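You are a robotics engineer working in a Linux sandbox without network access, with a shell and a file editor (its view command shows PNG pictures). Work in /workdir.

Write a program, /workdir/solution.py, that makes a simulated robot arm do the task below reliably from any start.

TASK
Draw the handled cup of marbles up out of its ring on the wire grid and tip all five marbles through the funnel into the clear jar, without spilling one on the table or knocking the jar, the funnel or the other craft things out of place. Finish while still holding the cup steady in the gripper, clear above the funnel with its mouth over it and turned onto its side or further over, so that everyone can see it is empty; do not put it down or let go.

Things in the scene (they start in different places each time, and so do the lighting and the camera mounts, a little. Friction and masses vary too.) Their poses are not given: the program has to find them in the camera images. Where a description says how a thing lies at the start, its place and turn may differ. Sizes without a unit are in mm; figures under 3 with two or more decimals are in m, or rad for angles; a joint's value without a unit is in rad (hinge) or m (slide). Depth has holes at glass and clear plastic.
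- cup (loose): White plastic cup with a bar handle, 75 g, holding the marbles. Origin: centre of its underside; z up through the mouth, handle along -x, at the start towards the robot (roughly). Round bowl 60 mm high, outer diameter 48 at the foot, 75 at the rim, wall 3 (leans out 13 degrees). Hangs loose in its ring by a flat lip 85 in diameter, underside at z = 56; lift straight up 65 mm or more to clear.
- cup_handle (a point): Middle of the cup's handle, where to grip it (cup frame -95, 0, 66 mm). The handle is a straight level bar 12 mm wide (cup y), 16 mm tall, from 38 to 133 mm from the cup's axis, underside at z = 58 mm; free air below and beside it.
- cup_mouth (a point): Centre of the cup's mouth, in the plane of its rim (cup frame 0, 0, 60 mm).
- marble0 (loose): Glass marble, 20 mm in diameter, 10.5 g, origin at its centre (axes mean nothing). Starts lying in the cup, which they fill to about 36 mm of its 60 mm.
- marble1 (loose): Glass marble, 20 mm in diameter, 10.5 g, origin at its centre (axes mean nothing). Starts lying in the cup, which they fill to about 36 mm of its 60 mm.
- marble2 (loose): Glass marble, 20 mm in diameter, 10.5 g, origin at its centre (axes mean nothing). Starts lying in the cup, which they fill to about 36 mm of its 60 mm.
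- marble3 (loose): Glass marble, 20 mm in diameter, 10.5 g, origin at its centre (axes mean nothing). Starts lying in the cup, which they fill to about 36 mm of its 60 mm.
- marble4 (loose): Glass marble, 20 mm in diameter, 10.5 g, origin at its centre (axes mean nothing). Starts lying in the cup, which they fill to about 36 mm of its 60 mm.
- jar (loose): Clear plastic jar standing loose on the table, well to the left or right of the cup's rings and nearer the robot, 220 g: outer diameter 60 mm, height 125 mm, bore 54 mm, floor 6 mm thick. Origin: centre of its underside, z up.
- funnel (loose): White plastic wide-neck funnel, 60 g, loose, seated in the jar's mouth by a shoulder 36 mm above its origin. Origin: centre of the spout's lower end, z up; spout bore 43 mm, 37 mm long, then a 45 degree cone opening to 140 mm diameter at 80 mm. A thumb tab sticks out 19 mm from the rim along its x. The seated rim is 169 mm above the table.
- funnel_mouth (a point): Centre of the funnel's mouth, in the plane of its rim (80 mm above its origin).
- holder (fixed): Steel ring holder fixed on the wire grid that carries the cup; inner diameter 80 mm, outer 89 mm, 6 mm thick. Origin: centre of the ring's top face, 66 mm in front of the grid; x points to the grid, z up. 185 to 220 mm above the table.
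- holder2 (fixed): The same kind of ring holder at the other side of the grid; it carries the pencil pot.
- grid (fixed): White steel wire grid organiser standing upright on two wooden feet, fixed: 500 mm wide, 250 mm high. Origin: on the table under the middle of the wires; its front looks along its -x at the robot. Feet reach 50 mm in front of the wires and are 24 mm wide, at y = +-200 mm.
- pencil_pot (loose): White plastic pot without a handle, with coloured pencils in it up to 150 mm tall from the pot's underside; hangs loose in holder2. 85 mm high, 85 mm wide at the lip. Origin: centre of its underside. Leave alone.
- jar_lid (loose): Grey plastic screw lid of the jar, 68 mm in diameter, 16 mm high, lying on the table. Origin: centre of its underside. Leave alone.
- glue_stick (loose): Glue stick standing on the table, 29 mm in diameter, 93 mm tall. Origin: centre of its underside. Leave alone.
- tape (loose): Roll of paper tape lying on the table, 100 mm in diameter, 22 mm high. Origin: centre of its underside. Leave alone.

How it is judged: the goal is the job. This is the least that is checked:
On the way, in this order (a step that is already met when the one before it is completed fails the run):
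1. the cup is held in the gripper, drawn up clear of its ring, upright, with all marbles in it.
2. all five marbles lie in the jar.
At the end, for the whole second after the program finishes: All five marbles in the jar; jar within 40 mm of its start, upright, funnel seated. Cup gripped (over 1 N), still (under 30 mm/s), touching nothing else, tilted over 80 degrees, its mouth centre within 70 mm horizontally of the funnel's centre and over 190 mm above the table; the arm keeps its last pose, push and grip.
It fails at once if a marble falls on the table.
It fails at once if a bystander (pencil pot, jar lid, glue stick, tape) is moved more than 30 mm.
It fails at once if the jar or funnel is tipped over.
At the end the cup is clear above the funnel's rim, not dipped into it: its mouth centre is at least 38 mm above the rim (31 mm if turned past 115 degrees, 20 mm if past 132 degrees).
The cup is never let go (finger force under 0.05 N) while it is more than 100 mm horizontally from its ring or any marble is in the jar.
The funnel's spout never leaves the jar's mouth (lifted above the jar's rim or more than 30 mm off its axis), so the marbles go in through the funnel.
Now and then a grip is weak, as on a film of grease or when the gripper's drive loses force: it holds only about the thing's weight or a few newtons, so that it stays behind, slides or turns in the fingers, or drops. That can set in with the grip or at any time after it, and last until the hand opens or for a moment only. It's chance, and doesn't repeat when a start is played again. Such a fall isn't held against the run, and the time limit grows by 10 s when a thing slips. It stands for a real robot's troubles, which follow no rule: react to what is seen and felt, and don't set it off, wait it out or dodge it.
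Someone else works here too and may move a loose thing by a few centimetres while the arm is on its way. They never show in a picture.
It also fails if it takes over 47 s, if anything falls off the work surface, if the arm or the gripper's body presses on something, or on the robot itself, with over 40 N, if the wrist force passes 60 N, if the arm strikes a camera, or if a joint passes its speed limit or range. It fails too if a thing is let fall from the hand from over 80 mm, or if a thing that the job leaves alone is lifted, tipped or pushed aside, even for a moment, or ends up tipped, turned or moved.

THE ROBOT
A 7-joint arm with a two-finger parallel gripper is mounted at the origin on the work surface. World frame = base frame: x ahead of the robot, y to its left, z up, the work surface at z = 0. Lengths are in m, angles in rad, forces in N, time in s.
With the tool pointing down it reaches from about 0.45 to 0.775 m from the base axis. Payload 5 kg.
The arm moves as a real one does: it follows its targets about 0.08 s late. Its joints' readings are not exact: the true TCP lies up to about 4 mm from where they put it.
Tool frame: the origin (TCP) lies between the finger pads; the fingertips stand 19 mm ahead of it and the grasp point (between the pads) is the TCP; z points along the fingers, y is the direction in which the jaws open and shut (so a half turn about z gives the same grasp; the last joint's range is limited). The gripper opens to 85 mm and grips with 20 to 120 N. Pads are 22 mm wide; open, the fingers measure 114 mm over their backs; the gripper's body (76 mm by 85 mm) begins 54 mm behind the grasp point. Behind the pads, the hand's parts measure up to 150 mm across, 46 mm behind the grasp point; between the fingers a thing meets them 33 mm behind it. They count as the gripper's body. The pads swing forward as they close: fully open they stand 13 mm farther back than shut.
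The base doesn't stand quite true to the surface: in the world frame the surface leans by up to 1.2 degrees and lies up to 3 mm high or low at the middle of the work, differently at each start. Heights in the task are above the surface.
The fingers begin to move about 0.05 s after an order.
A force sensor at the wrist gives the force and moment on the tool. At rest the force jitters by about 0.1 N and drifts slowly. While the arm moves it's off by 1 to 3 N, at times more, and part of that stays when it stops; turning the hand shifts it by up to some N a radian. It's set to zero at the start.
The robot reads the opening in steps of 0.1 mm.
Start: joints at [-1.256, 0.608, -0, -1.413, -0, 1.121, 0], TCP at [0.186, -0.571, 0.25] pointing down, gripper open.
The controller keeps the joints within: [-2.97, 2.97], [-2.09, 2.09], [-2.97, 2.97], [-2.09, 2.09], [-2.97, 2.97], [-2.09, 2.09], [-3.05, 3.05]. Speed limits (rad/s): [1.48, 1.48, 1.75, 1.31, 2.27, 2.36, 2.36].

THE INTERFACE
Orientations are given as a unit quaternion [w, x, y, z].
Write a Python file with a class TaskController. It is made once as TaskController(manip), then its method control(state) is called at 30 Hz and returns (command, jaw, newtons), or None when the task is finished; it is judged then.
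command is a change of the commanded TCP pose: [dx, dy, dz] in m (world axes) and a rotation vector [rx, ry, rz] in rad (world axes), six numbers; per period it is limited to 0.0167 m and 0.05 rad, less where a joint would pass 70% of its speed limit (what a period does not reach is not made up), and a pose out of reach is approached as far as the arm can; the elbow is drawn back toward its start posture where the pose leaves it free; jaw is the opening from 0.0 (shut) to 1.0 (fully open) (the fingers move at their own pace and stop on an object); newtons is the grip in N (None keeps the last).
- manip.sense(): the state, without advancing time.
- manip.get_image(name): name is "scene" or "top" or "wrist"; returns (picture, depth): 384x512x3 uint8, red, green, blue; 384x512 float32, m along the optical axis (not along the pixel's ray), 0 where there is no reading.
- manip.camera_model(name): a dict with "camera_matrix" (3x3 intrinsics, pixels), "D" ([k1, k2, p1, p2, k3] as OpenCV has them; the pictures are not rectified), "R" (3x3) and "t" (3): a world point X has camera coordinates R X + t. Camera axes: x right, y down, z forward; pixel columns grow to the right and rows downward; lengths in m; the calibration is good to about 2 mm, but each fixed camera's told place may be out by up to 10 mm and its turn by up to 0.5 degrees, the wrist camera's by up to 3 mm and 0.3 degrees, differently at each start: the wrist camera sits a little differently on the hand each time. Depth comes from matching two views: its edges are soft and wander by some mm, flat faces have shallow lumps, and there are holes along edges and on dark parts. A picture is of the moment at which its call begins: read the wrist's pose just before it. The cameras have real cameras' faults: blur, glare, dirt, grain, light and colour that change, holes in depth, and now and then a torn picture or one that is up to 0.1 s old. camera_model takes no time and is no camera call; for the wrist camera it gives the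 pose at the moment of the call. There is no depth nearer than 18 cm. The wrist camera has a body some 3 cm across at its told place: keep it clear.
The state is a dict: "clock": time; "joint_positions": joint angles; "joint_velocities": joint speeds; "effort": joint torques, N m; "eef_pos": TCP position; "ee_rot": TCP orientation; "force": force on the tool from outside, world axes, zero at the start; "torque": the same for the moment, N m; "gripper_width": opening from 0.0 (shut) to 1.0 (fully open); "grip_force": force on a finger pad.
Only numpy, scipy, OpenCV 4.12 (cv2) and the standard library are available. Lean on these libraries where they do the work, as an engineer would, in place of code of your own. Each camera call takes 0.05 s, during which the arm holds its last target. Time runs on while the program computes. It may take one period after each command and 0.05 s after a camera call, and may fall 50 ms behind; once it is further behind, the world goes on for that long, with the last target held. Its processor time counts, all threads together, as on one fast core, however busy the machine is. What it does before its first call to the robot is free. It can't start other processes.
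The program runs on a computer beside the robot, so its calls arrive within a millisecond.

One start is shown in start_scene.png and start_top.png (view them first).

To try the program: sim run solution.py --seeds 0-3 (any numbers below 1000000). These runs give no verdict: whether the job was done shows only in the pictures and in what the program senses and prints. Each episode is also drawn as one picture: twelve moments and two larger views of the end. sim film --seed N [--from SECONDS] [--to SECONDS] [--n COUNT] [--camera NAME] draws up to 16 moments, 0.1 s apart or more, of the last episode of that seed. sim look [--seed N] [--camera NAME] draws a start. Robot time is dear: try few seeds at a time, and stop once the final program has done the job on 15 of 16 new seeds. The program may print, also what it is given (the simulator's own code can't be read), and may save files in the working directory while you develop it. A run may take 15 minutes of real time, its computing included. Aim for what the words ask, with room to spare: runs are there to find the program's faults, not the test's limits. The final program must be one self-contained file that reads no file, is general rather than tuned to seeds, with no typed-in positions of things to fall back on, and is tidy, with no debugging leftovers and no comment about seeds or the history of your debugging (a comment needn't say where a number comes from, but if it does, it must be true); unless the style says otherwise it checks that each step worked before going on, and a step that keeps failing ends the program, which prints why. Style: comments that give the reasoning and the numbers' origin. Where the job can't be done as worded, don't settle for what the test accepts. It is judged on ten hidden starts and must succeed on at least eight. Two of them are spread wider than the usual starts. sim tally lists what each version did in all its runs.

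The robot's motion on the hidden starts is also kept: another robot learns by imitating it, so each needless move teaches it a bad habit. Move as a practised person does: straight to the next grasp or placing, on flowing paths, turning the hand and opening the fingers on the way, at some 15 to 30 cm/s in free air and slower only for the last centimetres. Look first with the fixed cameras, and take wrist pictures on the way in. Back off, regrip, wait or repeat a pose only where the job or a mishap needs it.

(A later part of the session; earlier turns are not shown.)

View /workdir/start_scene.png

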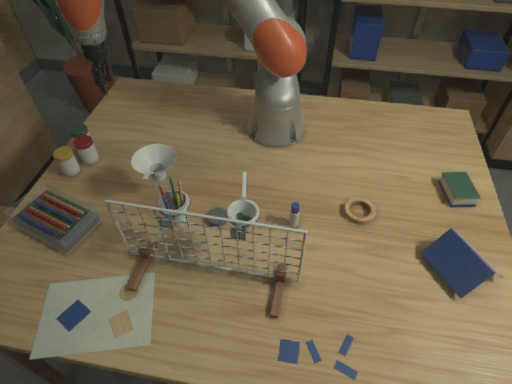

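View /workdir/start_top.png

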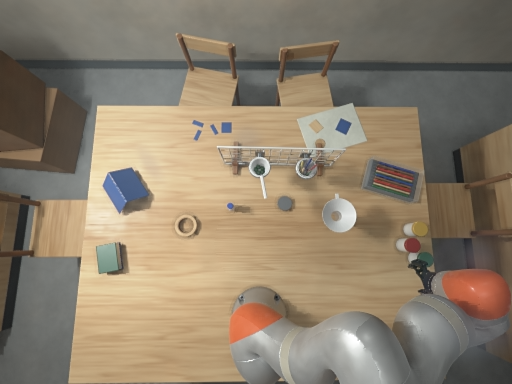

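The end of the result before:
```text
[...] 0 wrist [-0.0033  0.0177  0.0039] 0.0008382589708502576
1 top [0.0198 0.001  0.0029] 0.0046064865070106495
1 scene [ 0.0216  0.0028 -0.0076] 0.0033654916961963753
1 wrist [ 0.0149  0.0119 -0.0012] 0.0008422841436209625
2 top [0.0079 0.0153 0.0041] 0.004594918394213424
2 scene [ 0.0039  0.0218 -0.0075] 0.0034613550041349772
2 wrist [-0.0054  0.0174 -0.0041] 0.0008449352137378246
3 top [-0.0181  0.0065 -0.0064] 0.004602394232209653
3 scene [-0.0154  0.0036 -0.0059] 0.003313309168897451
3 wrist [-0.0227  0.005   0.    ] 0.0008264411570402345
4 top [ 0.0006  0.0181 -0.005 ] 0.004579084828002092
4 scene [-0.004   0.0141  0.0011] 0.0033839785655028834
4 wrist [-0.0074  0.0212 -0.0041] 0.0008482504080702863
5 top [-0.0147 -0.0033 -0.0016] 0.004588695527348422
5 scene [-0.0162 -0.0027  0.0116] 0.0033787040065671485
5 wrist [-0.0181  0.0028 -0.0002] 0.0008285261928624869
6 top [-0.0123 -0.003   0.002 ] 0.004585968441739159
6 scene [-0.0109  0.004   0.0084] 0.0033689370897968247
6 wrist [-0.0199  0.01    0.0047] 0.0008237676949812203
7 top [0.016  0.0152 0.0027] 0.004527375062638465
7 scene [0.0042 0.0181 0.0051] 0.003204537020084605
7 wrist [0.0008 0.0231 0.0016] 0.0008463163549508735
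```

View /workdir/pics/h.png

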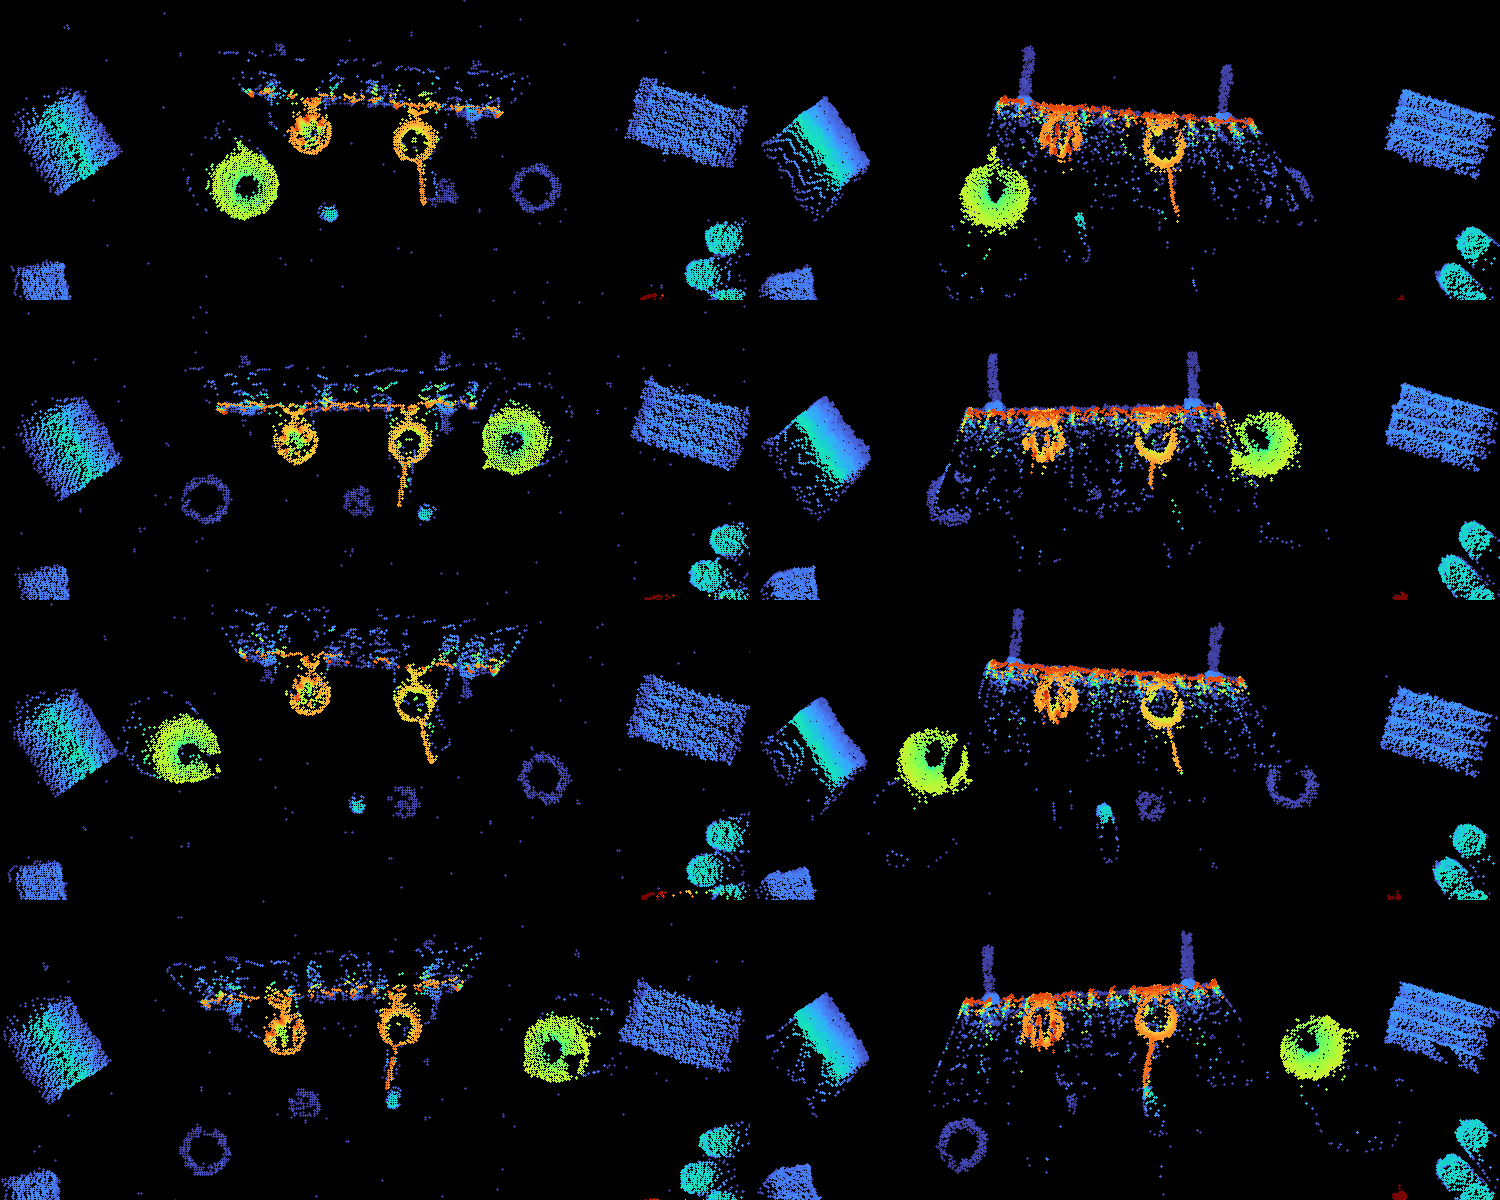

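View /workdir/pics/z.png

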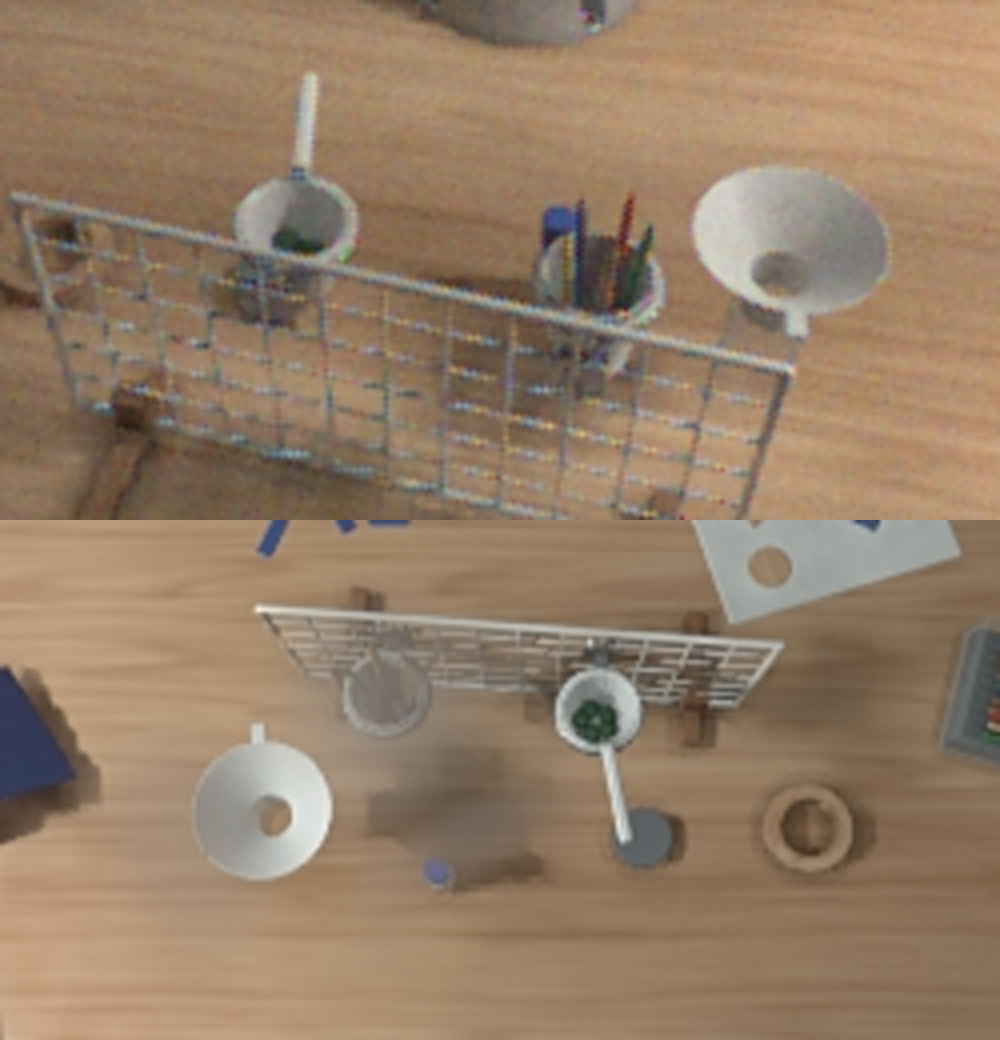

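```bash
cd /workdir; cat > dev/kin.py <<'E'
import numpy as np, pickle
from scipy.spatial.transform import Rotation as R
class TaskController:
    def __init__(s, manip):
        s.m=manip; s.g=s.run(); s.log=[]; s.ims=[]
    def control(s, st):
        s.st=st
        return next(s.g,None)
    def go(s,f,T,jaw=1.):
        n=int(T*30)
        for i in range(1,n+1):
            u=i/n;u=u*u*(3-2*u)
            p,r=f(u); c=np.r_[p-s.p,(r*s.r.inv()).as_rotvec()]; s.p,s.r=p,r
            s.log.append((s.st,p,r.as_quat()))
            yield c,jaw,None
    def snap(s):
        st=s.m.sense();c=s.m.camera_model('wrist');s.ims.append((st,c,s.m.get_image('wrist')))
    def run(s):
        s.p=np.array(s.st['eef_pos']);s.r=R.from_quat(s.st['ee_rot'],scalar_first=True);r0=s.r
        def cyl(a,rr,z): return np.array([rr*np.cos(a),rr*np.sin(a),z]),R.from_rotvec([0,0,a+1.256])*r0
        yield from s.go(lambda u:cyl(-1.256+u*1.056,.6-.1*u,.25+.12*min(1,2*u)),2.5)
        s.snap()
        yield from s.go(lambda u:(s.p,s.r),1.5,.5)
        s.snap()
        yield from s.go(lambda u:cyl(-.2+u*.9,.5-.03*u,.37),2,.14)
        s.snap()
        yield from s.go(lambda u:(s.p,s.r),1.,.14)
        p1,r1=s.p,s.r;ax=np.array([np.cos(.7),np.sin(.7),0])
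        yield from s.go(lambda u:(p1-[0,0,.05*u],R.from_rotvec(-ax*u*1.75)*r1),4,.14)
        yield from s.go(lambda u:(s.p,s.r),1.5,.14)
        pickle.dump((s.log,s.ims),open('/workdir/data/kin.pkl','wb'))
E
sim run dev/kin.py --seeds 0; cat > dev/k2.py <<'E'
import numpy as np,pickle,cv2
from scipy.spatial.transform import Rotation as R
np.set_printoptions(precision=3,suppress=True,linewidth=200)
log,ims=pickle.load(open('data/kin.pkl','rb'))
for st,p,q in log[::9]:
    print('%.2f'%st['clock'],st['joint_positions'],(p-st['eef_pos'])*1000,np.degrees((R.from_quat(q)*R.from_quat(st['ee_rot'],scalar_first=True).inv()).magnitude()).round(2),st['force'],st['torque'],round(st['gripper_width'],3))
cv2.imwrite('pics/w.png',np.hstack([i[2][0][...,::-1] for i in ims]))
E
python dev/k2.py; ls pics
```

View /workdir/pics/w.png

```text
seed 0: ran (13.95 s)
  peaks (forces smoothed over 0.04 s; joint_speed as a share of its limit): {'wrist_N': 2.43, 'joint_speed': 0.34}
seed 0 drawn, picture: /workdir/pics/film_9_0.png
1 run
0.00 [-1.256  0.608  0.    -1.413  0.     1.121  0.   ] [ 0.304  0.145 -0.196] 0.03 [0. 0. 0.] [-0.004 -0.002 -0.006] 1.0
0.30 [-1.237  0.597  0.008 -1.416 -0.005  1.128  0.003] [14.259  7.899  6.139] 1.55 [-1.369 -0.531 -0.196] [-0.036  0.044  0.003] 1.0
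0.60 [-1.162  0.556  0.038 -1.424 -0.022  1.162  0.015] [23.842 16.961 11.201] 2.82 [-1.201 -0.762 -0.348] [-0.043  0.007  0.003] 1.0
0.90 [-1.047  0.496  0.086 -1.429 -0.044  1.218  0.032] [26.153 25.842 14.428] 3.64 [-0.745 -0.966 -0.4  ] [-0.019  0.003  0.001] 1.0
1.20 [-0.911  0.428  0.145 -1.425 -0.062  1.292  0.047] [22.197 32.243 15.825] 3.99 [ 0.682  0.451 -0.548] [-0.01  -0.002 -0.001] 1.0
1.50 [-0.77   0.378  0.205 -1.454 -0.078  1.318  0.06 ] [14.691 33.855  0.002] 3.88 [ 0.175  0.756 -0.076] [-0.002 -0.014 -0.012] 1.0
1.80 [-0.637  0.342  0.256 -1.507 -0.088  1.304  0.07 ] [ 7.062 29.722 -0.008] 3.31 [-0.606  0.598 -0.3  ] [ 0.004  0.004 -0.007] 1.0
2.10 [-0.527  0.313  0.289 -1.548 -0.091  1.294  0.075] [ 1.969 20.44  -0.012] 2.28 [-0.618  0.511  0.358] [0.022 0.017 0.009] 1.0
2.40 [-0.451  0.294  0.296 -1.572 -0.088  1.288  0.074] [ 0.142  7.002 -0.017] 0.79 [-0.715  0.905 -0.384] [0.039 0.013 0.006] 1.0
2.75 [-0.418  0.289  0.273 -1.577 -0.08   1.287  0.067] [ 0.004 -0.003  0.003] 0.0 [-0.867 -0.281 -0.087] [-0.016  0.008  0.006] 0.776
3.05 [-0.396  0.287  0.246 -1.577 -0.072  1.286  0.061] [ 0.001 -0.007  0.005] 0.0 [-0.569 -0.326 -0.154] [-0.009  0.016 -0.   ] 0.5
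3.35 [-0.377  0.286  0.222 -1.577 -0.065  1.286  0.054] [ 0.003 -0.005  0.003] 0.0 [-0.588 -0.271  0.143] [-0.01   0.032  0.013] 0.5
3.65 [-0.359  0.285  0.2   -1.577 -0.058  1.285  0.049] [ 0.003 -0.002  0.001] 0.0 [-0.668 -0.197 -0.012] [-0.007  0.029  0.004] 0.5
3.95 [-0.343  0.284  0.18  -1.577 -0.052  1.285  0.044] [ 0.001 -0.002  0.002] 0.0 [-0.611 -0.243 -0.114] [-0.027  0.023  0.018] 0.5
4.30 [-0.322  0.283  0.167 -1.578 -0.048  1.285  0.041] [ 1.279 11.437  0.012] 1.32 [-0.734 -1.564  0.   ] [-0.078  0.028  0.007] 0.257
4.60 [-0.249  0.277  0.19  -1.587 -0.054  1.283  0.046] [ 0.045 26.589  0.013] 3.07 [-0.198 -0.764 -0.079] [-0.065  0.033  0.017] 0.14
4.90 [-0.128  0.267  0.242 -1.603 -0.066  1.28   0.056] [-5.91  34.109  0.011] 4.04 [ 0.035 -1.24   0.201] [-0.04  -0.002  0.008] 0.14
5.20 [ 0.016  0.255  0.304 -1.622 -0.079  1.276  0.068] [-13.037  33.428   0.01 ] 4.25 [-0.409 -1.218 -0.881] [-0.026  0.008 -0.002] 0.14
5.50 [ 0.163  0.243  0.358 -1.641 -0.088  1.273  0.077] [-16.37   25.969   0.002] 3.68 [-1.582 -0.605 -0.044] [0.009 0.018 0.012] 0.14
5.80 [ 0.288  0.233  0.391 -1.656 -0.092  1.271  0.082] [-12.586  14.74   -0.006] 2.35 [-1.034 -0.138  0.091] [0.015 0.055 0.009] 0.14
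6.10 [ 0.369  0.227  0.387 -1.663 -0.089  1.269  0.079] [-1.64   1.688 -0.014] 0.29 [-1.642  0.473  0.064] [0.015 0.083 0.006] 0.14
6.45 [ 0.404  0.224  0.351 -1.664 -0.08   1.268  0.071] [ 0.004 -0.001  0.007] 0.0 [-0.854 -0.88  -0.157] [-0.033  0.018  0.01 ] 0.14
6.75 [ 0.433  0.221  0.317 -1.664 -0.072  1.268  0.064] [ 0.004 -0.005  0.003] 0.0 [-0.624 -0.777  0.121] [-0.043  0.015  0.   ] 0.14
7.05 [ 0.459  0.22   0.286 -1.664 -0.064  1.267  0.057] [ 0.004 -0.003  0.005] 0.0 [-0.716 -1.023 -0.026] [-0.048  0.025  0.01 ] 0.14
7.35 [ 0.486  0.218  0.258 -1.664 -0.064  1.267  0.057] [-0.025  0.026 -0.328] 0.66 [-0.475 -0.866  0.155] [-0.035  0.01   0.009] 0.14
7.65 [ 0.536  0.219  0.233 -1.666 -0.11   1.267  0.097] [-0.014  0.041 -0.843] 1.71 [-0.885 -1.088  0.017] [0.013 0.044 0.002] 0.14
7.95 [ 0.612  0.226  0.211 -1.671 -0.206  1.273  0.181] [ 0.005  0.053 -1.253] 2.57 [-0.962 -0.791  0.151] [0.084 0.154 0.012] 0.14
8.25 [ 0.71   0.246  0.187 -1.678 -0.338  1.295  0.298] [ 0.017  0.071 -1.571] 3.25 [-0.876 -1.271  0.24 ] [ 0.18   0.233 -0.004] 0.14
8.55 [ 0.824  0.283  0.158 -1.685 -0.487  1.339  0.431] [ 0.024  0.086 -1.788] 3.74 [-0.977 -0.95  -0.151] [ 0.318  0.321 -0.014] 0.14
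8.85 [ 0.943  0.341  0.119 -1.691 -0.634  1.406  0.563] [ 0.017  0.087 -1.925] 4.05 [-1.23  -0.682 -0.395] [ 0.464  0.446 -0.021] 0.14
9.15 [ 1.061  0.42   0.067 -1.696 -0.762  1.487  0.68 ] [ 0.     0.077 -1.971] 4.16 [-0.662 -0.879  0.02 ] [ 0.588  0.546 -0.02 ] 0.14
9.45 [ 1.167  0.513  0.004 -1.696 -0.864  1.57   0.774] [-0.014  0.058 -1.932] 4.09 [-0.856 -0.861  0.03 ] [ 0.696  0.62  -0.025] 0.14
9.75 [ 1.259  0.615 -0.068 -1.693 -0.939  1.647  0.845] [-0.02   0.046 -1.807] 3.83 [-0.975 -1.311 -0.275] [ 0.762  0.691 -0.028] 0.14
10.05 [ 1.334  0.718 -0.143 -1.687 -0.991  1.71   0.896] [-0.017  0.03  -1.593] 3.38 [-0.898 -0.566 -0.572] [ 0.813  0.72  -0.033] 0.14
10.35 [ 1.393  0.813 -0.214 -1.679 -1.023  1.756  0.929] [-0.011  0.02  -1.287] 2.74 [-0.722 -1.524 -0.594] [ 0.83   0.721 -0.037] 0.14
10.65 [ 1.437  0.892 -0.278 -1.672 -1.039  1.786  0.948] [-0.003  0.011 -0.89 ] 1.92 [-0.363 -1.363 -0.121] [ 0.839  0.716 -0.041] 0.14
10.95 [ 1.471  0.947 -0.329 -1.666 -1.041  1.797  0.954] [ 0.019  0.022 -0.383] 0.91 [-0.444 -1.272 -0.596] [ 0.827  0.705 -0.037] 0.14
11.25 [ 1.496  0.969 -0.367 -1.664 -1.032  1.788  0.948] [ 0.007 -0.     0.03 ] 0.02 [-0.698 -1.301 -0.493] [ 0.834  0.716 -0.05 ] 0.14
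11.55 [ 1.516  0.976 -0.396 -1.664 -1.017  1.772  0.938] [ 0.003 -0.002  0.003] 0.0 [-0.535 -1.058 -0.324] [ 0.823  0.712 -0.06 ] 0.14
11.85 [ 1.534  0.983 -0.421 -1.664 -1.004  1.758  0.929] [ 0.004 -0.004  0.006] 0.0 [-0.827 -1.304 -0.321] [ 0.83   0.72  -0.032] 0.14
12.15 [ 1.55   0.989 -0.444 -1.664 -0.993  1.745  0.92 ] [ 0.004 -0.     0.003] 0.0 [-0.66  -1.266 -0.392] [ 0.828  0.707 -0.049] 0.14
12.45 [ 1.564  0.995 -0.465 -1.664 -0.982  1.733  0.913] [ 0.005 -0.003  0.004] 0.0 [-0.776 -1.262 -0.342] [ 0.824  0.698 -0.054] 0.14
all_scene.png
all_top.png
d.png
film_9_0.png
h.png
w.png
z.png
```

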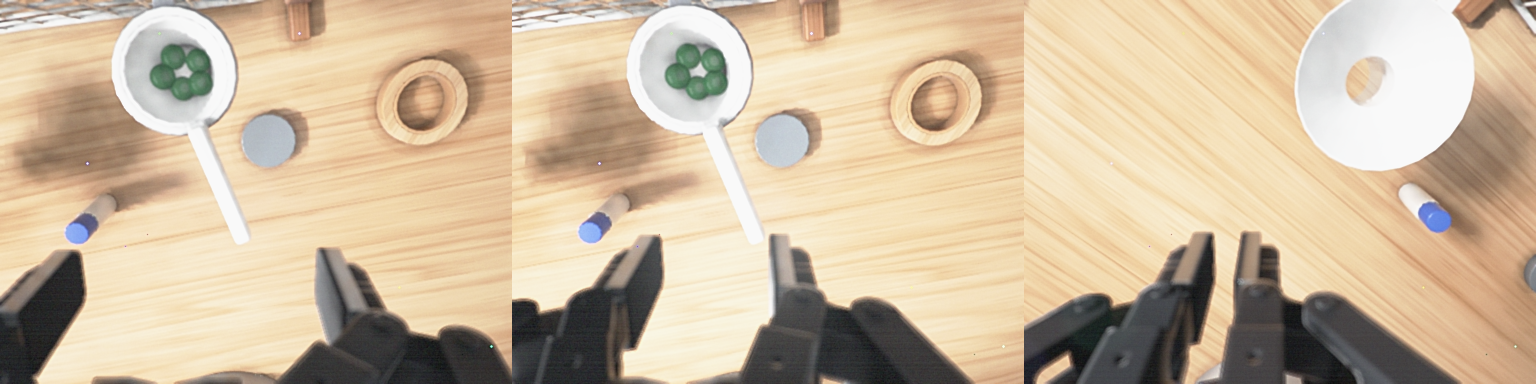

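```bash
cd /workdir; cat > dev/arm.py <<'E'
import numpy as np
from scipy.spatial.transform import Rotation as R
Q0=np.array([-1.256,0.608,0,-1.413,0,1.121,0]);LIM=np.array([2.97,2.09,2.97,2.09,2.97,2.09,3.05])
LINK=[0.36,0,0.42,0,0.40,0,0.281]
def fk(q):
    Rm=np.eye(3);p=np.zeros(3);ax=[];ps=[]
    for i,a in enumerate(q):
        c,s=np.cos(a),np.sin(a)
        if i%2==0: ax.append(Rm[:,2]);ps.append(p);Rm=Rm@np.array([[c,-s,0],[s,c,0],[0,0,1]])
        else:
            g=-1 if i==3 else 1;s*=g
            ax.append(g*Rm[:,1]);ps.append(p);Rm=Rm@np.array([[c,0,s],[0,1,0],[-s,0,c]])
        p=p+Rm[:,2]*LINK[i]
    ax=np.array(ax);ps=np.array(ps)
    return p,Rm@np.diag([-1,-1,1.]),np.vstack([np.cross(ax,p-ps).T,ax.T]),ps
def step(q,p,Rm,W,it=2):
    for k in range(it):
        p0,R0,J,_=fk(q);e=np.r_[p-p0,R.from_matrix(Rm@R0.T).as_rotvec()]
        Ji=J.T@np.linalg.inv(J@J.T+1e-5*np.eye(6))
        q=q+Ji@e+((np.eye(7)-Ji@J)@(W*(Q0-q)) if k==0 else 0)
    return q
E
cat > dev/k3.py <<'E'
from arm import *
import pickle
from scipy.optimize import least_squares
np.set_printoptions(precision=4,suppress=True,linewidth=200)
log,ims=pickle.load(open('data/kin.pkl','rb'))
for st,_,_ in log[::60]:
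    p,Rm,_,_=fk(st['joint_positions']);print(p-st['eef_pos'],(R.from_matrix(Rm)*R.from_quat(st['ee_rot'],scalar_first=True).inv()).magnitude())
def f(W):
    q=Q0;r=[]
    for st,_,_ in log:
        q=step(q,st['eef_pos'],R.from_quat(st['ee_rot'],scalar_first=True).as_matrix(),W);r.append(q-st['joint_positions'])
    return np.ravel(r)
s=least_squares(lambda w:f(np.r_[w[0],[w[1]]*5,w[2]]),[0,.02,.02]);print(s.x,abs(s.fun).max())
s=least_squares(lambda w:f(np.r_[0,w[0],w[1],w[0],w[2],w[0],w[3]]),[.02]*4);print(s.x,abs(s.fun).max())
E
python dev/k3.py
```

```text
[ 0.     -0.     -0.0006] 1.408873614131949e-15
[ 0.      0.     -0.0006] 1.5802290127333626e-15
[-0.      0.     -0.0006] 1.650702104558567e-15
[-0.      0.     -0.0006] 1.5572685231640941e-15
[ 0.0001 -0.0001 -0.0006] 1.7727380166193236e-15
[ 0.0004 -0.0005 -0.0001] 2.422856675598516e-15
[ 0.0004 -0.0005  0.0001] 2.5717004936473e-15
[-0.0005  0.0189 -0.0051] 0.004693841730905202
[ 0.0222  0.0205 -0.0073  0.0366] 0.004020608237777223
```

```bash
cd /workdir; sed -i 's/0.281/0.2804/' dev/arm.py; cat > dev/k4.py <<'E'
from arm import *
np.set_printoptions(precision=2,suppress=True,linewidth=200)
W=np.r_[0,[.02]*5,0]
G=np.array([-.085,0,.006]);RT=np.diag([1,-1,-1.])
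def pose(F,psi,phi,th):
    Rz=R.from_rotvec([0,0,psi]);d=Rz.apply([np.cos(phi),np.sin(phi),0])
    Rc=(R.from_rotvec(np.cross([0,0,1],d)*th)*Rz).as_matrix()
    low=max(.06*np.cos(th)+.024*np.sin(th),.0425*np.sin(th)+.004*np.cos(th))
    m=np.r_[F,.169+.015+low]-d*(.01+.0425*np.cos(th))
    return m+Rc@G,Rc@RT
for F in [(.35,.25),(.38,.42),(.48,.26),(.57,.28),(.56,.42),(.62,.48)]:
  F=np.array(F);az=np.arctan2(F[1],F[0]);print(F)
  for phi in (90,70,50,-50,-70,-90):
    row=[]
    for dpsi in (-75,-50,-25,0,25,50,75):
        psi=az+np.radians(dpsi);q=Q0.copy();q[0]=az;q[6]=-np.radians(dpsi)
        p,Rm=pose(F,psi,np.radians(phi),0)
        for i in range(5):q=step(q,p,Rm,W*10)
        mg=9
        for th in np.linspace(0,np.radians(105),22):
            q=step(q,*pose(F,psi,np.radians(phi),th),W*7);mg=min(mg,(LIM-abs(q)).min())
        for i in range(6):q=step(q,*pose(F,psi,np.radians(phi),th),W*10);mg=min(mg,(LIM-abs(q)).min())
        p,Rm,_,ps=fk(q)
        row.append('%5.2f(j%d w %.2f,%.2f,%.2f)'%(mg,(LIM-abs(q)).argmin()+1,*ps[5]))
    print(phi,*row)
E
python dev/k4.py
```

```text
[0.35 0.25]
90 -0.52(j6 w 0.46,0.52,0.15) -0.28(j6 w 0.34,0.54,0.15) -0.11(j6 w 0.22,0.51,0.15) -0.08(j4 w 0.12,0.43,0.15) -0.28(j4 w 0.07,0.31,0.15) -0.53(j4 w 0.07,0.19,0.15) -0.63(j4 w 0.12,0.07,0.15)
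70 -0.59(j6 w 0.56,0.46,0.18) -0.52(j6 w 0.45,0.53,0.18) -0.25(j6 w 0.32,0.54,0.18) -0.11(j6 w 0.20,0.50,0.18) -0.09(j4 w 0.10,0.41,0.18) -0.32(j4 w 0.06,0.30,0.18) -0.56(j4 w 0.07,0.17,0.18)
50 -0.47(j6 w 0.62,0.37,0.20) -0.64(j6 w 0.55,0.47,0.20) -0.51(j6 w 0.44,0.54,0.20) -0.22(j6 w 0.31,0.55,0.20) -0.06(j6 w 0.19,0.50,0.20) -0.09(j4 w 0.10,0.41,0.20) -0.34(j4 w 0.05,0.29,0.20)
-50 -0.34(j4 w 0.29,-0.04,0.20) -0.09(j4 w 0.42,-0.04,0.20) -0.06(j6 w 0.53,0.01,0.20) -0.22(j6 w 0.62,0.11,0.20) -0.51(j6 w 0.65,0.24,0.20) -0.64(j6 w 0.63,0.37,0.20) -0.47(j6 w 0.55,0.47,0.20)
-70 -0.56(j4 w 0.18,0.01,0.18) -0.32(j4 w 0.30,-0.04,0.18) -0.09(j4 w 0.43,-0.04,0.18) -0.11(j6 w 0.54,0.02,0.18) -0.25(j6 w 0.62,0.12,0.18) -0.52(j6 w 0.65,0.25,0.18) -0.59(j6 w 0.62,0.37,0.18)
-90 -0.63(j4 w 0.11,0.09,0.15) -0.53(j4 w 0.20,0.00,0.15) -0.28(j4 w 0.32,-0.04,0.15) -0.08(j4 w 0.44,-0.03,0.15) -0.11(j6 w 0.55,0.04,0.15) -0.28(j6 w 0.62,0.14,0.15) -0.52(j6 w 0.64,0.27,0.15)
[0.38 0.42]
90 -2.31(j6 w 0.24,0.65,0.13) -0.54(j6 w 0.31,0.70,0.15) -0.04(j6 w 0.19,0.64,0.15)  0.29(j6 w 0.12,0.54,0.15)  0.05(j4 w 0.09,0.42,0.15) -0.21(j4 w 0.12,0.30,0.15) -0.30(j4 w 0.19,0.20,0.15)
70 -142.98(j1 w 0.70,0.15,0.25) -1.65(j6 w 0.43,0.62,0.19) -0.45(j6 w 0.29,0.70,0.18)  0.03(j6 w 0.18,0.63,0.18)  0.27(j4 w 0.10,0.53,0.18)  0.00(j4 w 0.08,0.40,0.18) -0.24(j2 w 0.12,0.28,0.18)
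50 -25.31(j3 w 0.37,0.53,0.13) -3.71(j7 w 0.52,0.60,0.17) -2.77(j7 w 0.25,0.62,0.14) -0.36(j6 w 0.28,0.70,0.20)  0.10(j6 w 0.17,0.63,0.20)  0.28(j4 w 0.10,0.52,0.20) -0.02(j4 w 0.08,0.39,0.20)
-50 -0.02(j4 w 0.38,0.12,0.20)  0.28(j4 w 0.51,0.15,0.20)  0.10(j6 w 0.61,0.23,0.20) -0.36(j6 w 0.67,0.34,0.20) -2.77(j7 w 0.59,0.31,0.14) -3.71(j7 w 0.54,0.58,0.17) -25.31(j3 w 0.49,0.42,0.13)
-70 -0.24(j2 w 0.27,0.15,0.18)  0.00(j4 w 0.39,0.12,0.18)  0.27(j4 w 0.52,0.16,0.18)  0.03(j6 w 0.61,0.24,0.18) -0.45(j6 w 0.67,0.35,0.18) -1.65(j6 w 0.57,0.49,0.19) -152.30(j1 w -0.06,-0.51,0.85)
-90 -0.30(j4 w 0.18,0.21,0.15) -0.21(j4 w 0.28,0.15,0.15)  0.05(j4 w 0.41,0.13,0.15)  0.29(j6 w 0.53,0.17,0.15) -0.04(j6 w 0.62,0.26,0.15) -0.54(j6 w 0.67,0.37,0.15) -2.31(j6 w 0.63,0.30,0.13)
[0.48 0.26]
90 -1.11(j6 w 0.63,0.47,0.15) -0.49(j6 w 0.50,0.55,0.15) -0.03(j6 w 0.38,0.53,0.15)  0.23(j6 w 0.27,0.46,0.15) -0.01(j4 w 0.21,0.36,0.15) -0.26(j4 w 0.19,0.23,0.15) -0.35(j4 w 0.23,0.11,0.15)
70 -2.62(j6 w 0.45,0.49,0.83) -0.90(j6 w 0.59,0.54,0.16) -0.41(j6 w 0.48,0.56,0.18)  0.04(j6 w 0.36,0.53,0.18)  0.21(j4 w 0.26,0.45,0.18) -0.05(j4 w 0.20,0.34,0.18) -8.62(j6 w 0.19,0.21,0.18)
50 -3.61(j7 w 0.73,0.19,0.31) -3.80(j6 w 0.43,-0.13,0.32) -0.83(j6 w 0.60,0.53,0.20) -0.34(j6 w 0.47,0.56,0.20)  0.10(j6 w 0.35,0.53,0.20)  0.22(j4 w 0.25,0.45,0.20) -0.07(j4 w 0.19,0.33,0.20)
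-50 -0.07(j4 w 0.38,-0.02,0.20)  0.22(j4 w 0.51,-0.04,0.20)  0.10(j6 w 0.63,0.00,0.20) -0.34(j6 w 0.73,0.09,0.20) -0.83(j6 w 0.78,0.21,0.20) -3.80(j6 w 0.12,0.43,0.32) -3.61(j7 w 0.56,0.51,0.31)
-70 -8.62(j6 w 0.28,0.04,0.18) -0.05(j4 w 0.39,-0.02,0.18)  0.21(j4 w 0.52,-0.03,0.18)  0.04(j6 w 0.64,0.01,0.18) -0.41(j6 w 0.73,0.10,0.18) -0.90(j6 w 0.77,0.20,0.16) -2.62(j6 w 0.66,0.11,0.83)
-90 -0.35(j4 w 0.22,0.13,0.15) -0.26(j4 w 0.30,0.03,0.15) -0.01(j4 w 0.41,-0.02,0.15)  0.23(j6 w 0.54,-0.02,0.15) -0.03(j6 w 0.65,0.03,0.15) -0.49(j6 w 0.73,0.12,0.15) -1.11(j6 w 0.74,0.27,0.15)
[0.57 0.28]
90 -44.50(j7 w 0.07,0.07,0.36) -7.51(j7 w 0.57,0.58,0.26) -0.11(j6 w 0.48,0.56,0.15)  0.39(j6 w 0.37,0.49,0.15)  0.23(j4 w 0.30,0.39,0.15) -0.20(j2 w 0.28,0.26,0.15) -0.12(j4 w 0.31,0.14,0.15)
70 -66.48(j5 w 0.50,0.60,0.25) -17.09(j5 w 0.36,-0.24,0.21) -0.91(j6 w 0.53,0.58,0.16) -0.02(j6 w 0.46,0.55,0.18)  0.46(j6 w 0.35,0.48,0.18)  0.19(j4 w 0.29,0.37,0.18) -0.22(j2 w 0.28,0.24,0.18)
50 -142.87(j1 w -0.07,0.01,0.32) -82.89(j1 w 0.31,0.71,0.35) -20.10(j3 w -0.10,-0.50,-0.05) -0.56(j6 w 0.56,0.58,0.20)  0.07(j6 w 0.45,0.55,0.20)  0.48(j6 w 0.35,0.48,0.20)  0.16(j4 w 0.28,0.36,0.20)
-50  0.16(j4 w 0.46,0.00,0.20)  0.48(j6 w 0.59,-0.02,0.20)  0.07(j6 w 0.71,0.02,0.20) -0.56(j6 w 0.80,0.09,0.20) -20.10(j2 w -0.26,-0.01,0.10) -22.86(j5 w 0.01,0.01,0.34) -165.79(j5 w 0.32,0.52,-0.18)
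-70 -0.22(j2 w 0.36,0.07,0.18)  0.19(j4 w 0.47,0.00,0.18)  0.46(j6 w 0.60,-0.01,0.18) -0.02(j6 w 0.72,0.02,0.18) -0.91(j6 w 0.78,0.06,0.16) -91.62(j5 w -0.05,0.14,1.17) -53.47(j6 w -0.10,0.38,-0.11)
-90 -0.12(j4 w 0.31,0.16,0.15) -0.20(j2 w 0.38,0.06,0.15)  0.23(j4 w 0.49,0.00,0.15)  0.39(j6 w 0.62,-0.01,0.15) -0.11(j6 w 0.73,0.04,0.15) -7.50(j7 w 0.81,0.10,0.26) -88.77(j7 w 0.40,0.04,0.16)
[0.56 0.42]
90 -73.53(j7 w 0.26,0.57,-0.06) -127.01(j1 w -0.22,0.40,0.09) -0.36(j6 w 0.42,0.67,0.15)  0.37(j6 w 0.33,0.59,0.15)  0.43(j4 w 0.28,0.48,0.15) -0.18(j2 w 0.28,0.35,0.15)  0.05(j4 w 0.33,0.24,0.15)
70 -26.46(j5 w 0.55,0.54,0.61) -45.23(j6 w -0.02,-0.05,0.42) -2.01(j7 w 0.15,-0.00,0.55) -0.11(j6 w 0.40,0.67,0.18)  0.46(j6 w 0.31,0.58,0.18)  0.38(j4 w 0.27,0.46,0.18) -0.22(j2 w 0.28,0.33,0.18)
50 -55.22(j3 w 0.00,0.72,-0.02) -82.98(j1 w 0.45,0.29,0.21) -56.13(j7 w 0.01,-0.07,0.32) -24.97(j1 w 0.69,0.28,0.32)  0.00(j6 w 0.39,0.67,0.20)  0.55(j6 w 0.30,0.57,0.20)  0.35(j4 w 0.26,0.45,0.20)
-50  0.35(j4 w 0.50,0.13,0.20)  0.55(j6 w 0.63,0.13,0.20)  0.00(j6 w 0.75,0.19,0.20) -22.92(j1 w -0.12,-0.41,-0.15) -154.55(j4 w 0.04,-0.12,0.28) -72.93(j1 w -0.00,0.18,0.36) -85.58(j7 w 0.07,-0.08,0.30)
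-70 -0.22(j2 w 0.40,0.17,0.18)  0.38(j4 w 0.51,0.13,0.18)  0.46(j6 w 0.64,0.14,0.18) -0.11(j6 w 0.76,0.20,0.18) -2.01(j7 w 0.05,0.17,0.56) -29.68(j4 w 0.76,0.28,0.32) -26.36(j1 w -0.09,0.12,0.34)
-90  0.05(j4 w 0.32,0.25,0.15) -0.18(j2 w 0.41,0.17,0.15)  0.43(j4 w 0.53,0.13,0.15)  0.37(j6 w 0.66,0.15,0.15) -0.36(j6 w 0.76,0.21,0.15) -103.85(j7 w 0.21,-0.21,0.42) -25.15(j4 w -0.22,0.30,0.92)
[0.62 0.48]
90 -39.94(j1 w 0.11,-0.06,0.22) -73.29(j4 w 0.32,-0.27,0.93) -48.62(j7 w 0.29,0.69,0.27)  0.29(j6 w 0.38,0.65,0.15)  0.58(j2 w 0.33,0.53,0.15) -0.11(j2 w 0.34,0.41,0.15)  0.29(j4 w 0.40,0.29,0.15)
70 -68.18(j2 w 0.57,-0.39,0.29) -27.12(j3 w -0.06,-0.38,0.18) -66.85(j1 w 0.28,-0.48,-0.22) -16.18(j7 w 0.30,0.68,0.17)  0.41(j6 w 0.37,0.64,0.18)  0.61(j2 w 0.33,0.51,0.18) -0.53(j2 w 0.34,0.39,0.18)
50 -77.98(j5 w -0.18,0.22,0.22) -48.06(j1 w 0.16,0.10,0.38) -87.29(j1 w 0.00,0.07,0.35) -108.76(j4 w -0.07,0.49,-0.10) -23.31(j7 w -0.37,-0.48,0.29)  0.52(j6 w 0.36,0.63,0.20)  0.33(j4 w 0.32,0.50,0.20)
-50  0.33(j4 w 0.57,0.19,0.20)  0.52(j6 w 0.70,0.19,0.20) -32.99(j4 w 0.18,0.12,0.35) -63.09(j7 w -0.26,-0.07,-0.41) -75.61(j7 w 0.28,0.48,0.63) -69.31(j4 w 0.22,0.08,0.86) -87.80(j1 w 0.02,-0.03,0.37)
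-70 -0.53(j2 w 0.46,0.23,0.18)  0.61(j2 w 0.58,0.19,0.18)  0.41(j6 w 0.71,0.20,0.18) -16.18(j7 w 0.73,0.12,0.18) -143.13(j4 w 0.07,0.29,1.07) -144.12(j4 w 0.05,0.39,-0.01) -107.39(j6 w 0.47,0.35,0.01)
-90  0.29(j4 w 0.38,0.31,0.15) -0.11(j2 w 0.48,0.23,0.15)  0.58(j2 w 0.60,0.19,0.15)  0.29(j6 w 0.72,0.21,0.15) -42.68(j5 w -0.20,-0.30,0.98) -97.88(j5 w 0.40,0.14,0.59) -63.31(j4 w 0.31,0.44,0.40)
```

```bash
cd /workdir; cat > dev/k5.py <<'E'
from arm import *
np.set_printoptions(precision=2,suppress=True,linewidth=200)
W=np.r_[0,[.02]*5,0]
G=np.array([-.085,0,.006])
def pose(F,psi,phi,th,al):
    RT=R.from_rotvec([0,-al,0]).as_matrix()@np.diag([1,-1,-1.])
    Rz=R.from_rotvec([0,0,psi]);d=Rz.apply([np.cos(phi),np.sin(phi),0])
    Rc=(R.from_rotvec(np.cross([0,0,1],d)*th)*Rz).as_matrix()
    low=max(.06*np.cos(th)+.024*np.sin(th),.0425*np.sin(th)+.004*np.cos(th))
    m=np.r_[F,.169+.015+low]-d*(.01+.0425*np.cos(th))
    return m+Rc@G,Rc@RT
for r in (.40,.43,.47,.52,.6,.7,.78):
  F=np.array([r,0]);print(r)
  for al in (0,10,20):
    row=[]
    for phi in (90,70,50,30):
      best=(-9,)
      for dpsi in range(100-phi,150-phi,10):
        psi=np.radians(dpsi);q=Q0.copy();q[0]=0;q[6]=-psi;a=np.radians(al)
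        p,Rm=pose(F,psi,np.radians(phi),0,a)
        for i in range(5):q=step(q,p,Rm,W*10)
        mg=9
        for th in np.linspace(0,np.radians(100),11):
            q=step(q,*pose(F,psi,np.radians(phi),th,a),W*14);mg=min(mg,(LIM-abs(q)).min())
        for i in range(4):q=step(q,*pose(F,psi,np.radians(phi),th,a),W*10);mg=min(mg,(LIM-abs(q)).min())
        p,Rm,_,ps=fk(q)
        best=max(best,(mg,dpsi,(LIM-abs(q)).argmin()+1,ps[5][2]))
      row.append('phi%d: '%phi+'%5.2f dpsi%d j%d wz %.2f |'%best if len(best)>1 else '-')
    print('  al',al,*row)
E
python dev/k5.py
```

```text
0.4
  al 0 phi90: -0.21 dpsi10 j4 wz 0.18 | phi70: -0.20 dpsi30 j4 wz 0.20 | phi50: -0.16 dpsi50 j4 wz 0.23 | phi30: -0.10 dpsi70 j4 wz 0.25 |
  al 10 phi90: -0.34 dpsi10 j4 wz 0.18 | phi70: -0.31 dpsi30 j4 wz 0.22 | phi50: -0.25 dpsi50 j4 wz 0.26 | phi30: -0.15 dpsi70 j4 wz 0.29 |
  al 20 phi90: -0.46 dpsi10 j4 wz 0.18 | phi70: -0.43 dpsi30 j4 wz 0.24 | phi50: -0.34 dpsi50 j4 wz 0.29 | phi30: -0.20 dpsi70 j4 wz 0.33 |
0.43
  al 0 phi90: -0.14 dpsi10 j4 wz 0.18 | phi70: -0.13 dpsi30 j4 wz 0.20 | phi50: -0.09 dpsi50 j4 wz 0.23 | phi30: -0.02 dpsi70 j4 wz 0.25 |
  al 10 phi90: -0.27 dpsi10 j4 wz 0.18 | phi70: -0.25 dpsi30 j4 wz 0.22 | phi50: -0.18 dpsi50 j4 wz 0.26 | phi30: -0.08 dpsi70 j4 wz 0.29 |
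  al 20 phi90: -0.39 dpsi10 j4 wz 0.18 | phi70: -0.36 dpsi30 j4 wz 0.24 | phi50: -0.27 dpsi50 j4 wz 0.29 | phi30: -0.13 dpsi70 j4 wz 0.33 |
0.47
  al 0 phi90: -0.04 dpsi10 j4 wz 0.18 | phi70: -0.03 dpsi30 j4 wz 0.20 | phi50:  0.01 dpsi50 j4 wz 0.23 | phi30:  0.08 dpsi70 j4 wz 0.25 |
  al 10 phi90: -0.17 dpsi10 j4 wz 0.18 | phi70: -0.15 dpsi30 j4 wz 0.22 | phi50: -0.08 dpsi50 j4 wz 0.26 | phi30:  0.02 dpsi70 j4 wz 0.29 |
  al 20 phi90: -0.30 dpsi10 j4 wz 0.18 | phi70: -0.27 dpsi30 j4 wz 0.24 | phi50: -0.18 dpsi50 j4 wz 0.29 | phi30: -0.04 dpsi70 j4 wz 0.33 |
0.52
  al 0 phi90:  0.09 dpsi10 j4 wz 0.18 | phi70:  0.10 dpsi30 j4 wz 0.20 | phi50:  0.15 dpsi50 j4 wz 0.23 | phi30:  0.21 dpsi70 j4 wz 0.25 |
  al 10 phi90: -0.05 dpsi10 j4 wz 0.18 | phi70: -0.03 dpsi30 j4 wz 0.22 | phi50:  0.04 dpsi50 j4 wz 0.26 | phi30:  0.15 dpsi70 j4 wz 0.29 |
  al 20 phi90: -0.19 dpsi10 j4 wz 0.18 | phi70: -0.15 dpsi30 j4 wz 0.24 | phi50: -0.05 dpsi50 j4 wz 0.29 | phi30:  0.09 dpsi70 j4 wz 0.33 |
0.6
  al 0 phi90:  0.31 dpsi10 j4 wz 0.18 | phi70:  0.33 dpsi30 j4 wz 0.20 | phi50:  0.37 dpsi50 j4 wz 0.23 | phi30:  0.45 dpsi70 j4 wz 0.25 |
  al 10 phi90:  0.16 dpsi10 j4 wz 0.18 | phi70:  0.19 dpsi30 j4 wz 0.22 | phi50:  0.26 dpsi50 j4 wz 0.26 | phi30:  0.38 dpsi70 j4 wz 0.29 |
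  al 20 phi90:  0.02 dpsi10 j4 wz 0.18 | phi70:  0.05 dpsi30 j4 wz 0.24 | phi50:  0.15 dpsi50 j4 wz 0.29 | phi30:  0.31 dpsi70 j4 wz 0.33 |
0.7
  al 0 phi90:  0.63 dpsi10 j6 wz 0.18 | phi70:  0.61 dpsi30 j6 wz 0.20 | phi50:  0.60 dpsi50 j6 wz 0.23 | phi30:  0.65 dpsi80 j4 wz 0.25 |
  al 10 phi90:  0.46 dpsi10 j4 wz 0.18 | phi70:  0.49 dpsi30 j4 wz 0.22 | phi50:  0.57 dpsi50 j4 wz 0.26 | phi30:  0.71 dpsi70 j6 wz 0.29 |
  al 20 phi90:  0.30 dpsi10 j4 wz 0.18 | phi70:  0.34 dpsi30 j4 wz 0.24 | phi50:  0.45 dpsi50 j4 wz 0.29 | phi30:  0.63 dpsi70 j4 wz 0.33 |
0.78
  al 0 phi90:  0.65 dpsi20 j2 wz 0.18 | phi70:  0.69 dpsi40 j2 wz 0.20 | phi50:  0.60 dpsi60 j2 wz 0.23 | phi30:  0.54 dpsi70 j6 wz 0.25 |
  al 10 phi90:  0.66 dpsi10 j2 wz 0.18 | phi70:  0.75 dpsi30 j2 wz 0.22 | phi50:  0.78 dpsi50 j6 wz 0.26 | phi30:  0.64 dpsi70 j6 wz 0.29 |
  al 20 phi90:  0.56 dpsi10 j2 wz 0.18 | phi70:  0.60 dpsi30 j4 wz 0.24 | phi50:  0.72 dpsi50 j4 wz 0.29 | phi30:  0.68 dpsi70 j6 wz 0.33 |
```

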